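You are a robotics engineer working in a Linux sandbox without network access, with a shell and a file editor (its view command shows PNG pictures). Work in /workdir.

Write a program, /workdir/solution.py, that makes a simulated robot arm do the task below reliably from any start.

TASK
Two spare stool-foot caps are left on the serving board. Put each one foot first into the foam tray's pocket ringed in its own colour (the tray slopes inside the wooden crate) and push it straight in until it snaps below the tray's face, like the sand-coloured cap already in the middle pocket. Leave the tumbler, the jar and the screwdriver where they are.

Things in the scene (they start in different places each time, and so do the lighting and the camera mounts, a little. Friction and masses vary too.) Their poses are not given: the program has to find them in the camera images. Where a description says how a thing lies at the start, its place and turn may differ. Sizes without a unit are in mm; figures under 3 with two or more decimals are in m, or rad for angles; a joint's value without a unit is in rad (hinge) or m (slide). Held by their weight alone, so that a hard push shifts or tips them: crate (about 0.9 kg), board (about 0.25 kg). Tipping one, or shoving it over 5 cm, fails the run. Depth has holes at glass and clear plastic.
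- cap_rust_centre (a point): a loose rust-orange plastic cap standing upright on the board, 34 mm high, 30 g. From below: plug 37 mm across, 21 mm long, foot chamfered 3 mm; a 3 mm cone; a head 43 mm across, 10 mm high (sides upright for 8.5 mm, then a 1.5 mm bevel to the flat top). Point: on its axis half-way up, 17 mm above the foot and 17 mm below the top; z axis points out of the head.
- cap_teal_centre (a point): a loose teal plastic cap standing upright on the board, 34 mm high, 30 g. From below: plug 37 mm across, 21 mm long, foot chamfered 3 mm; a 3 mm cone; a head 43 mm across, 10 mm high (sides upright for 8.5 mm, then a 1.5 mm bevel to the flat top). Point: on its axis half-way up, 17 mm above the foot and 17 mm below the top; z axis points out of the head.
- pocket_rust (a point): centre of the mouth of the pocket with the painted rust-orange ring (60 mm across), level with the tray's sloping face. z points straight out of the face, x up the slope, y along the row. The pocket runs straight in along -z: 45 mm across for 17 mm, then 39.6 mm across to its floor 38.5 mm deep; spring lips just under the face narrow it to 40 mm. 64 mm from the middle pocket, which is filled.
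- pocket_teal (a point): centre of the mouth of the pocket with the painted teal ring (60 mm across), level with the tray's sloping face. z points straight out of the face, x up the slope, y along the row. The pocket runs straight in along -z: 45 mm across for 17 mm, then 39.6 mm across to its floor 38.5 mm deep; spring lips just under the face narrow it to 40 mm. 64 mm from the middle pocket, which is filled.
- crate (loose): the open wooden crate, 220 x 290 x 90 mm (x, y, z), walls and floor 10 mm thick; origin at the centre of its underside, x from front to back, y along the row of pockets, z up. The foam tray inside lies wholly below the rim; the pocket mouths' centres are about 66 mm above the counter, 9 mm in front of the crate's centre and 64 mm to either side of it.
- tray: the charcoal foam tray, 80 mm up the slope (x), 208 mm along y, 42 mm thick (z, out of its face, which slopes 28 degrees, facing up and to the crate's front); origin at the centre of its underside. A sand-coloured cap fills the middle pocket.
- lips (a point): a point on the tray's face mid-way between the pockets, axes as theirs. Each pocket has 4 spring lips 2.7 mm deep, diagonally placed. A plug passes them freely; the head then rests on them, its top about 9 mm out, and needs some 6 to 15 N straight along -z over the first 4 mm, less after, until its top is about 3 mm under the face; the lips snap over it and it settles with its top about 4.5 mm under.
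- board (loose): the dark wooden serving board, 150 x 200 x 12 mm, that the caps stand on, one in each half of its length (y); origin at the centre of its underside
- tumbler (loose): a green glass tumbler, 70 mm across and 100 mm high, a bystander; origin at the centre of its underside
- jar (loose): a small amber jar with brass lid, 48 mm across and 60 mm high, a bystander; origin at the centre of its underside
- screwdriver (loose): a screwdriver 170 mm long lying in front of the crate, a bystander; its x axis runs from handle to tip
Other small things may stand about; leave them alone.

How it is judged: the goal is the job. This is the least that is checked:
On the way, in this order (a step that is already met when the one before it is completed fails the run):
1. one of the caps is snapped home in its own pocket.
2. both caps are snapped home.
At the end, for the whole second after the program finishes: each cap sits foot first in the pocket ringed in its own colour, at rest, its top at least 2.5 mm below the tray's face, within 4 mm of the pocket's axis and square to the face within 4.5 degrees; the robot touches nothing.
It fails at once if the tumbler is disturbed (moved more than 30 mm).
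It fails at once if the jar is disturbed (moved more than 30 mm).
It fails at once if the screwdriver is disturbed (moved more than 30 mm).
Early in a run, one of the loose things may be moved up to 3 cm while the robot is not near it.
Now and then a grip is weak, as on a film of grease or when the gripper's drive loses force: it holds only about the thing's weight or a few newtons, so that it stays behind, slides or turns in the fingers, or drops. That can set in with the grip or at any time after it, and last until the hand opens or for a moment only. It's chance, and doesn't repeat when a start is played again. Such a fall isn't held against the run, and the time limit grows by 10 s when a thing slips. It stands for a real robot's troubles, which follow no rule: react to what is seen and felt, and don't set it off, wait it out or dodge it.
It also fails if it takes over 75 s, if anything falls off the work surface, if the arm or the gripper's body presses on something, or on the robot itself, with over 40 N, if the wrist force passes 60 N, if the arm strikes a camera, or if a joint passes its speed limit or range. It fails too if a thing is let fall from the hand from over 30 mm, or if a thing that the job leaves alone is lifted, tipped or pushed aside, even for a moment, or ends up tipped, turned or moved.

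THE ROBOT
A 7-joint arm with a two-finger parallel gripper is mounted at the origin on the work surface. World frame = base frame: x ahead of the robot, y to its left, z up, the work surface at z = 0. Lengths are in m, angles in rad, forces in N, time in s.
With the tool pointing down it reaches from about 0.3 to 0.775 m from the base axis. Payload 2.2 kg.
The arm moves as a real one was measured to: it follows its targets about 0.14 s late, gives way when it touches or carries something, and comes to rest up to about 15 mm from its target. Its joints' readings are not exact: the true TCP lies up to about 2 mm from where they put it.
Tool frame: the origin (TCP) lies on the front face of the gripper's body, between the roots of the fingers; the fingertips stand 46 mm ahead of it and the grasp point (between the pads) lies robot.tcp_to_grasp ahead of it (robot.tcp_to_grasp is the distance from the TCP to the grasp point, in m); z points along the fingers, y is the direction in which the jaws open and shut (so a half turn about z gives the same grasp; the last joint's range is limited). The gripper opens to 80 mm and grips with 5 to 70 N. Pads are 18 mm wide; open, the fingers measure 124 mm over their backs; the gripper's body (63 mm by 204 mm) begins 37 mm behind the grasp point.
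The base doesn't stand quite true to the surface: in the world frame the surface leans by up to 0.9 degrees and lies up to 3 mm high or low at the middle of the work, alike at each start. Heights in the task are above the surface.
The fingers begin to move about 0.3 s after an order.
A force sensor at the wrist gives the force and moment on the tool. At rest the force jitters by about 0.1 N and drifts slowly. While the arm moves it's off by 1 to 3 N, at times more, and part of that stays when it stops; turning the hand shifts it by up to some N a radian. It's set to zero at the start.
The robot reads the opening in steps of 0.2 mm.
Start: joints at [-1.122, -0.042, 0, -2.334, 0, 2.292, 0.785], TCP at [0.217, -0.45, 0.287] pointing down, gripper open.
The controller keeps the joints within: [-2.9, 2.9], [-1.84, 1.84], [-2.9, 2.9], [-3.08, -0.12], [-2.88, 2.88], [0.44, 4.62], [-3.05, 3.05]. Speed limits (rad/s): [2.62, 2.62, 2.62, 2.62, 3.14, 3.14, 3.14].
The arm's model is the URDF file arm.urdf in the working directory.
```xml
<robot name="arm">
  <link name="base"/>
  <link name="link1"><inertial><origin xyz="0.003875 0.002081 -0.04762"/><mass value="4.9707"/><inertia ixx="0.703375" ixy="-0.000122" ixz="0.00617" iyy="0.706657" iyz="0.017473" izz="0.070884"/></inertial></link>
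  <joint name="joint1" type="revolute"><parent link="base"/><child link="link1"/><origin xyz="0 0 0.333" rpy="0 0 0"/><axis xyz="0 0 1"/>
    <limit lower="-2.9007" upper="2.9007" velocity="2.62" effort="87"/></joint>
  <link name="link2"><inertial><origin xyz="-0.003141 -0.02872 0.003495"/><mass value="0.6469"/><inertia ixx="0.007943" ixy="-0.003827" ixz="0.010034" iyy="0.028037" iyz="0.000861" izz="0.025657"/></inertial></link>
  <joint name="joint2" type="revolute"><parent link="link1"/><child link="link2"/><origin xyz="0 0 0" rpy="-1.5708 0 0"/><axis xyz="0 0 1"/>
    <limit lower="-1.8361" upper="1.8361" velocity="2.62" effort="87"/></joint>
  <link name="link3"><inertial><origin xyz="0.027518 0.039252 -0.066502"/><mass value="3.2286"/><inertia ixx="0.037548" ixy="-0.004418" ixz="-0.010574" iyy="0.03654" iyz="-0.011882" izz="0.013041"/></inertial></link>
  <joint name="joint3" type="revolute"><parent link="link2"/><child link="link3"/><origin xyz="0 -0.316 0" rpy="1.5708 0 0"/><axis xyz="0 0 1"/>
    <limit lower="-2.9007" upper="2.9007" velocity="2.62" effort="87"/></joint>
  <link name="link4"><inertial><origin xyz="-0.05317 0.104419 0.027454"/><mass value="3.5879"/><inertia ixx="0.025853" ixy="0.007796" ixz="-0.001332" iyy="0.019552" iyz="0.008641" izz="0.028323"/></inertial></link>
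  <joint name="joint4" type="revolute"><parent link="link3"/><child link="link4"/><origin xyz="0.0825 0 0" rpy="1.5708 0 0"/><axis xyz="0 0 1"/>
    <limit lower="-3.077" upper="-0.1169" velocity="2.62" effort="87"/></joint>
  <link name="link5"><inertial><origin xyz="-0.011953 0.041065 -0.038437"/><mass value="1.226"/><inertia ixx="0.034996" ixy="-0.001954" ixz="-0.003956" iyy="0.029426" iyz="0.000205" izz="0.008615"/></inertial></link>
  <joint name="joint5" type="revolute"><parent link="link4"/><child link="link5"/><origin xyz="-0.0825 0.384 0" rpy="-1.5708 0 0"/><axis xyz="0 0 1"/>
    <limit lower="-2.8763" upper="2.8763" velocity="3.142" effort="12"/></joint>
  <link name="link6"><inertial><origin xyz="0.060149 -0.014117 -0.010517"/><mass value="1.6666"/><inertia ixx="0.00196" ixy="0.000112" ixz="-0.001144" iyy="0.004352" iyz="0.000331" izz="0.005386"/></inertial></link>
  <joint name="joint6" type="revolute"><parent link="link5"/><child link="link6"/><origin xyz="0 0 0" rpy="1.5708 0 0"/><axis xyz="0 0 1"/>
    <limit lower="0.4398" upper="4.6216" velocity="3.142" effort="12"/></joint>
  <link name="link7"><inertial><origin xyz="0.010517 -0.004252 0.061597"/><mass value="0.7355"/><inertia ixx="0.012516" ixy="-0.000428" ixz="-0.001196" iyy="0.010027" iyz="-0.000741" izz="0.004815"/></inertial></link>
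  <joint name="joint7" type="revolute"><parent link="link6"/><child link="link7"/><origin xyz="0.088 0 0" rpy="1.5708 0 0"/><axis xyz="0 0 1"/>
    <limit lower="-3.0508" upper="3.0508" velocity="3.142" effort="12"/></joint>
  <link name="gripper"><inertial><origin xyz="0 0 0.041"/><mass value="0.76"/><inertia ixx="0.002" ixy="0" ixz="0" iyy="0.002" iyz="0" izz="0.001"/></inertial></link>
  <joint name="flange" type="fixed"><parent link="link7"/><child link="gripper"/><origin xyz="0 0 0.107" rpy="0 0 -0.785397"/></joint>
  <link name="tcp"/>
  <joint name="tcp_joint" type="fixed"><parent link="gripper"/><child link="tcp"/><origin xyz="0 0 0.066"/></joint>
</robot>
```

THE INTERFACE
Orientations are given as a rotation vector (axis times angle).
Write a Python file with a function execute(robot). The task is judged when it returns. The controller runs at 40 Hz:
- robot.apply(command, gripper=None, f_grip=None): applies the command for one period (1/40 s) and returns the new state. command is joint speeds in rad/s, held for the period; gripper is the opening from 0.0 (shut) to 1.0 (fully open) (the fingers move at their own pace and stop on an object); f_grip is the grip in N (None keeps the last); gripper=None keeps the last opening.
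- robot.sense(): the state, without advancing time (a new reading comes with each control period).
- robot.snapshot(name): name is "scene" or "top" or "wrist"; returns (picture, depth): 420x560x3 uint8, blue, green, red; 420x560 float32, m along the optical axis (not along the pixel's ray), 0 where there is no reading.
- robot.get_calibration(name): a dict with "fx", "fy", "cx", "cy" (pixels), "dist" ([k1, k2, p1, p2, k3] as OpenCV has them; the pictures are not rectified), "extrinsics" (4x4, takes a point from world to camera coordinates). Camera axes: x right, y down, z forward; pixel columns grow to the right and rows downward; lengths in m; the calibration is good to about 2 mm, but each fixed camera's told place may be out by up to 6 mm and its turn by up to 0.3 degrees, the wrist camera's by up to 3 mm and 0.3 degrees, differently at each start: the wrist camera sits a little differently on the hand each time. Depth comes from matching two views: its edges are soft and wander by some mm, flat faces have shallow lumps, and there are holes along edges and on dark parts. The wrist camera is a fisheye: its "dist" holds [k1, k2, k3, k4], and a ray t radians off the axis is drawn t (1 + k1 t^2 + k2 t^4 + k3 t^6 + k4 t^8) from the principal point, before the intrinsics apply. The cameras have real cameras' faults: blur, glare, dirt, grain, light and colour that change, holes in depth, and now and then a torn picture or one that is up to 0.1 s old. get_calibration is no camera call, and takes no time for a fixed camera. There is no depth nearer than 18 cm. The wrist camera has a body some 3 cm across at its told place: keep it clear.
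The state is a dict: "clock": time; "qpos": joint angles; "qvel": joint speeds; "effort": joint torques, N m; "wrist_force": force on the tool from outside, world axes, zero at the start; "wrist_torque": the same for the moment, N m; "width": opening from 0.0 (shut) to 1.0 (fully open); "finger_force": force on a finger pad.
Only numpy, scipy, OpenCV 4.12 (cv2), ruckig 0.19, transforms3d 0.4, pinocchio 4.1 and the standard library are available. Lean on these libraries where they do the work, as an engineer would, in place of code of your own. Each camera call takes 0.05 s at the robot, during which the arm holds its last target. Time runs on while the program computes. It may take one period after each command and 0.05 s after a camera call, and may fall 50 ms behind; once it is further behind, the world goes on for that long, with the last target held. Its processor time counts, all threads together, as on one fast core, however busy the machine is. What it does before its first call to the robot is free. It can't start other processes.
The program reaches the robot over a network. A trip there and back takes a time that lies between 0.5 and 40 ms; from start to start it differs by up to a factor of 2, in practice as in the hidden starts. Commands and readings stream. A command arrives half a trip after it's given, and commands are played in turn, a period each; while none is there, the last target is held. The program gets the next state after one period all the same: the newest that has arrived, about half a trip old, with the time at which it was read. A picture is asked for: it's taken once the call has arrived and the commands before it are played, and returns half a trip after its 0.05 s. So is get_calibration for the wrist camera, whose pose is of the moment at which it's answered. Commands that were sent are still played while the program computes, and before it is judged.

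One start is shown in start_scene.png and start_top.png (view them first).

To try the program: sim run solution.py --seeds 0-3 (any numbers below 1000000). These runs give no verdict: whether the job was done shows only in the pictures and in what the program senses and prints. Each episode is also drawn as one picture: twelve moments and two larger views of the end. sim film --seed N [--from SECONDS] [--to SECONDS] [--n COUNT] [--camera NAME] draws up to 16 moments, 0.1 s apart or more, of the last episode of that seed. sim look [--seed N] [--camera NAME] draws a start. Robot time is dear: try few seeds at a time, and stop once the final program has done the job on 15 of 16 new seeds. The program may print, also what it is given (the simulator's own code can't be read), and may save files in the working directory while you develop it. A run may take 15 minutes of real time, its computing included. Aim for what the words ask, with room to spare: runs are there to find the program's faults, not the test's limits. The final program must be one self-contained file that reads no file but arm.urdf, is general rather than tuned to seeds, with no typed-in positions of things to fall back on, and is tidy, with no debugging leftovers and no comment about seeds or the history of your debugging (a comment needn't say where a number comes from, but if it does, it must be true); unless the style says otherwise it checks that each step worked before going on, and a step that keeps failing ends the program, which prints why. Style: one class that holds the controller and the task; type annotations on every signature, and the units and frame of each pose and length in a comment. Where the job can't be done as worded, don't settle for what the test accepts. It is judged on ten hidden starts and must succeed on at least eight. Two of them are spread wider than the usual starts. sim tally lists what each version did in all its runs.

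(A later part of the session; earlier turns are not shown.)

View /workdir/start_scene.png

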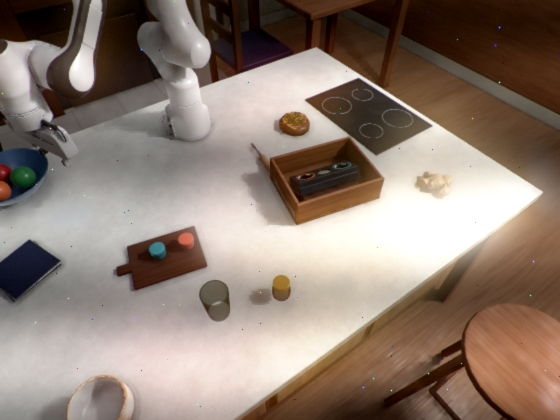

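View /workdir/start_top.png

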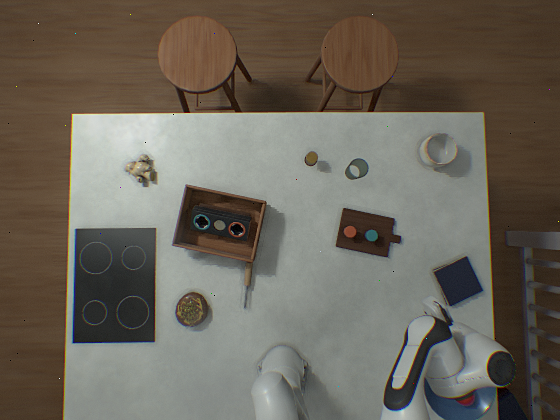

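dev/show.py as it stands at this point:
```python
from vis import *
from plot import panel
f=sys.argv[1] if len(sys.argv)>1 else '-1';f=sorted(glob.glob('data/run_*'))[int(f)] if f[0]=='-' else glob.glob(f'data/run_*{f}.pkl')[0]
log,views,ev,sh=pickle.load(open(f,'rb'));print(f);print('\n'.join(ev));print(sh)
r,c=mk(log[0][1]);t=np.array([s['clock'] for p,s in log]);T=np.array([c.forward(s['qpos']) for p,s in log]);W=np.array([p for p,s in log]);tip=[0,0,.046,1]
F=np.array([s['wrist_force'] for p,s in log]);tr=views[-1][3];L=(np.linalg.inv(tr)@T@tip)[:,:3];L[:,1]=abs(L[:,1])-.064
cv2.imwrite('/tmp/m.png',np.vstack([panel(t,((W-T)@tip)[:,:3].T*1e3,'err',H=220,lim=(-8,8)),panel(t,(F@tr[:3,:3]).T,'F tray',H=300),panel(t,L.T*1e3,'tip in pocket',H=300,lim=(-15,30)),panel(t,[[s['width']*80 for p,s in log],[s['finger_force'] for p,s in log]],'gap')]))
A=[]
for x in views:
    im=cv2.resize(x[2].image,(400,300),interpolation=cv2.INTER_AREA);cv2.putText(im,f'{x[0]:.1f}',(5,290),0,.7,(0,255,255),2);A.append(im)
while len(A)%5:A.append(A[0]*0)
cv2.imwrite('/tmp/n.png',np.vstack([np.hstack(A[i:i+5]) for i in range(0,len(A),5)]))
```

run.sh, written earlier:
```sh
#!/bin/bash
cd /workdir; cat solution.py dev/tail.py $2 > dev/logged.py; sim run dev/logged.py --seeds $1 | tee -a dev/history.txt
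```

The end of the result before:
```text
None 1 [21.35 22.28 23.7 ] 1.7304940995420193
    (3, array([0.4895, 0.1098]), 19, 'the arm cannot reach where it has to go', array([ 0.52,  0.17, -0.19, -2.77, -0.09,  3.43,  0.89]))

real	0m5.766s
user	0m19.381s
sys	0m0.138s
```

```bash
cd /workdir; dev/run.sh 0-1 | grep -v drawn; dev/run.sh 6-9 | grep -v drawn; for i in 6 5 4 3 2 1; do python3 dev/show.py -$i | grep -E "survey|press|hold|^\[|data"; done
```

```text
seed 0: ran (37.39 s, 0.24 s of it while the program computed)
  peaks (forces smoothed over 0.04 s; joint_speed as a share of its limit): {'wrist_N': 12.24, 'joint_speed': 0.46}
  printed:
    the rust cap is home
    the teal cap is home
    done: both caps are home
    log data/run_1799219753.pkl end 36.025
seed 1: ran (36.19 s, 0.34 s of it while the program computed)
  peaks (forces smoothed over 0.04 s; joint_speed as a share of its limit): {'wrist_N': 11.85, 'joint_speed': 0.55}
  printed:
    the teal cap is home
    the rust cap is home
    done: both caps are home
    log data/run_1799219747.pkl end 34.825
2 run
seed 6: ran (37.68 s, 0.36 s of it while the program computed)
  peaks (forces smoothed over 0.04 s; joint_speed as a share of its limit): {'wrist_N': 13.11, 'joint_speed': 0.46}
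  printed:
    the rust cap is home
    the teal cap is home
    done: both caps are home
    log data/run_1799219818.pkl end 36.3167
seed 7: ran (44.4 s, 0.38 s of it while the program computed)
  peaks (forces smoothed over 0.04 s; joint_speed as a share of its limit): {'wrist_N': 12.22, 'joint_speed': 0.46}
  printed:
    the teal cap is home
    the rust cap did not come up with the fingers
    the rust cap is home
    done: both caps are home
    log data/run_1799219839.pkl end 43.025
seed 8: ran (39.13 s, 0.23 s of it while the program computed)
  peaks (forces smoothed over 0.04 s; joint_speed as a share of its limit): {'wrist_N': 12.02, 'joint_speed': 0.57}
  printed:
    the rust cap is home
    the teal cap is home
    done: both caps are home
    log data/run_1799219820.pkl end 37.7667
seed 9: ran (38.26 s, 0.31 s of it while the program computed)
  peaks (forces smoothed over 0.04 s; joint_speed as a share of its limit): {'wrist_N': 12.7, 'joint_speed': 0.46}
  printed:
    the rust cap is home
    the teal cap is home
    done: both caps are home
    log data/run_1799219818.pkl end 36.9
4 run
data/run_1799219155.pkl
0.2 survey ([571.6, 120.2, 64.4], -8.6, {'rust': [399.4, -316.1, 30.5], 'teal': [345.6, -357.0, 31.2]})
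6.8 measure_hold (True, [0.2, 0.3, 36.0], [5.7, 0.4], 41.5, 1.0)
13.5 measure_hold (True, [0.2, 0.5, 36.3], [3.3, 0.4], 41.5, 0.82)
21.1 press (True, [1.8, 0.2, -5.8])
31.9 measure_hold (True, [-0.5, 0.5, 37.3], [1.7, -1.9], 41.6, 1.0)
36.9 measure_hold (True, [-0.3, 0.6, 37.1], [5.5, -2.1], 41.6, 0.82)
43.9 press (True, [1.9, 0.6, -5.7])
[0.98, 0.58, 1.0, 1.0, 0.99, 0.96, 0.8, 0.8, 0.8, 0.7, 0.79, 0.82, 1.0, 1.0, 0.94, 0.61, 0.85, 1.0, 0.94, 0.79, 0.81, 0.8, 0.75, 0.82, 0.82, 0.95, 1.0]
data/run_1799219747.pkl
0.2 survey ([603.9, 210.8, 59.4], 17.8, {'rust': [468.2, -208.7, 21.7], 'teal': [539.4, -130.7, 23.0]})
6.0 measure_hold (True, [0.3, -2.2, 36.2], [5.5, 1.6], 41.5, 1.0)
8.7 measure_hold (True, [0.4, -2.1, 36.1], [8.9, 1.1], 41.5, 1.0)
15.6 press (True, [1.9, 0.2, -7.5])
23.8 measure_hold (True, [-0.4, -2.2, 37.0], [-1.2, 2.7], 41.5, 0.95)
26.4 measure_hold (True, [-0.4, -2.2, 37.1], [-2.7, 2.3], 41.5, 0.93)
33.2 press (True, [1.3, -0.1, -7.2])
[0.98, 0.57, 0.99, 1.0, 1.0, 1.0, 0.93, 1.0, 0.94, 0.58, 1.0, 0.95, 1.0, 0.93, 0.96, 1.0]
data/run_1799219753.pkl
0.2 survey ([609.3, 247.4, 64.2], -20.0, {'rust': [599.0, -167.7, 24.6], 'teal': [596.6, -283.8, 30.8]})
6.2 measure_hold (True, [-0.1, 0.7, 36.6], [6.4, -0.5], 41.5, 0.98)
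9.1 measure_hold (True, [-0.3, 0.8, 37.3], [13.5, -0.7], 41.5, 0.95)
16.0 press (True, [1.0, 0.3, -7.5])
24.3 measure_hold (True, [-0.5, 0.7, 36.8], [-1.8, -0.4], 42.0, 1.0)
27.4 measure_hold (True, [-0.9, 0.5, 37.3], [2.8, -0.4], 42.0, 0.98)
34.4 press (True, [1.0, 0.4, -7.1])
[0.98, 0.59, 0.97, 0.98, 0.9, 0.95, 0.86, 0.83, 0.97, 0.57, 1.0, 1.0, 1.0, 0.98, 1.0, 1.0]
data/run_1799219818.pkl
0.2 survey ([597.3, 183.5, 55.8], 11.6, {'rust': [461.3, -314.1, 14.7], 'teal': [421.6, -367.4, 22.1]})
6.9 measure_hold (True, [-0.5, 0.9, 36.6], [-11.9, -0.9], 41.5, 0.96)
9.6 measure_hold (True, [-0.2, 0.7, 36.4], [-11.8, -0.6], 41.5, 1.0)
16.5 press (True, [1.0, -0.1, -7.7])
24.8 measure_hold (True, [-0.5, 0.9, 36.7], [-3.1, 0.8], 41.5, 0.98)
27.9 measure_hold (True, [-0.4, 1.0, 36.6], [-7.9, 0.7], 41.5, 1.0)
35.2 press (True, [0.6, 0.0, -6.9])
[1.0, 0.61, 0.9, 0.96, 1.0, 1.0, 1.0, 1.0, 0.95, 0.51, 0.93, 0.98, 1.0, 1.0, 0.92, 1.0]
data/run_1799219820.pkl
0.2 survey ([503.1, 184.6, 62.2], 11.5, {'rust': [474.8, -270.4, 29.0], 'teal': [452.3, -374.6, 30.2]})
5.9 measure_hold (True, [0.0, -1.4, 36.4], [8.9, -1.4], 41.5, 1.0)
8.7 measure_hold (True, [-0.5, -1.7, 37.1], [1.3, -0.7], 41.5, 0.95)
16.4 press (True, [0.8, -0.1, -6.7])
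25.2 measure_hold (True, [0.1, -1.4, 36.5], [7.0, -0.9], 41.5, 1.0)
28.4 measure_hold (True, [0.0, -1.4, 36.6], [4.2, -0.6], 41.5, 1.0)
35.9 press (True, [1.3, 0.3, -7.1])
[0.94, 0.64, 0.91, 1.0, 1.0, 0.95, 1.0, 1.0, 1.0, 0.62, 0.97, 1.0, 1.0, 1.0, 0.98, 1.0]
data/run_1799219839.pkl
0.2 survey ([486.5, 288.1, 63.9], -10.8, {'rust': [531.0, -344.7, 34.1], 'teal': [528.7, -237.6, 31.0]})
6.2 measure_hold (True, [0.2, -1.1, 35.7], [-6.3, -1.2], 41.6, 1.0)
9.4 measure_hold (True, [0.3, -1.2, 35.7], [-1.5, -1.1], 41.6, 0.33)
16.3 press (True, [1.2, 0.8, -7.4])
24.8 measure_hold (False, [-0.1, 0.0, 36.9], [0.8, -1.5], 8.4, 0.93)
31.2 measure_hold (True, [0.2, -1.2, 36.4], [5.3, -0.3], 41.5, 1.0)
34.3 measure_hold (True, [-0.1, -1.3, 36.8], [4.3, 0.2], 41.5, 0.98)
41.2 press (True, [1.0, 0.3, -7.0])
[0.89, 0.64, 0.84, 1.0, 1.0, 0.6, 0.63, 0.57, 0.4, 0.61, 0.33, 1.0, 1.0, 0.94, 0.61, 0.93, 0.9, 0.65, 0.94, 1.0, 1.0, 0.98, 1.0, 1.0]
```

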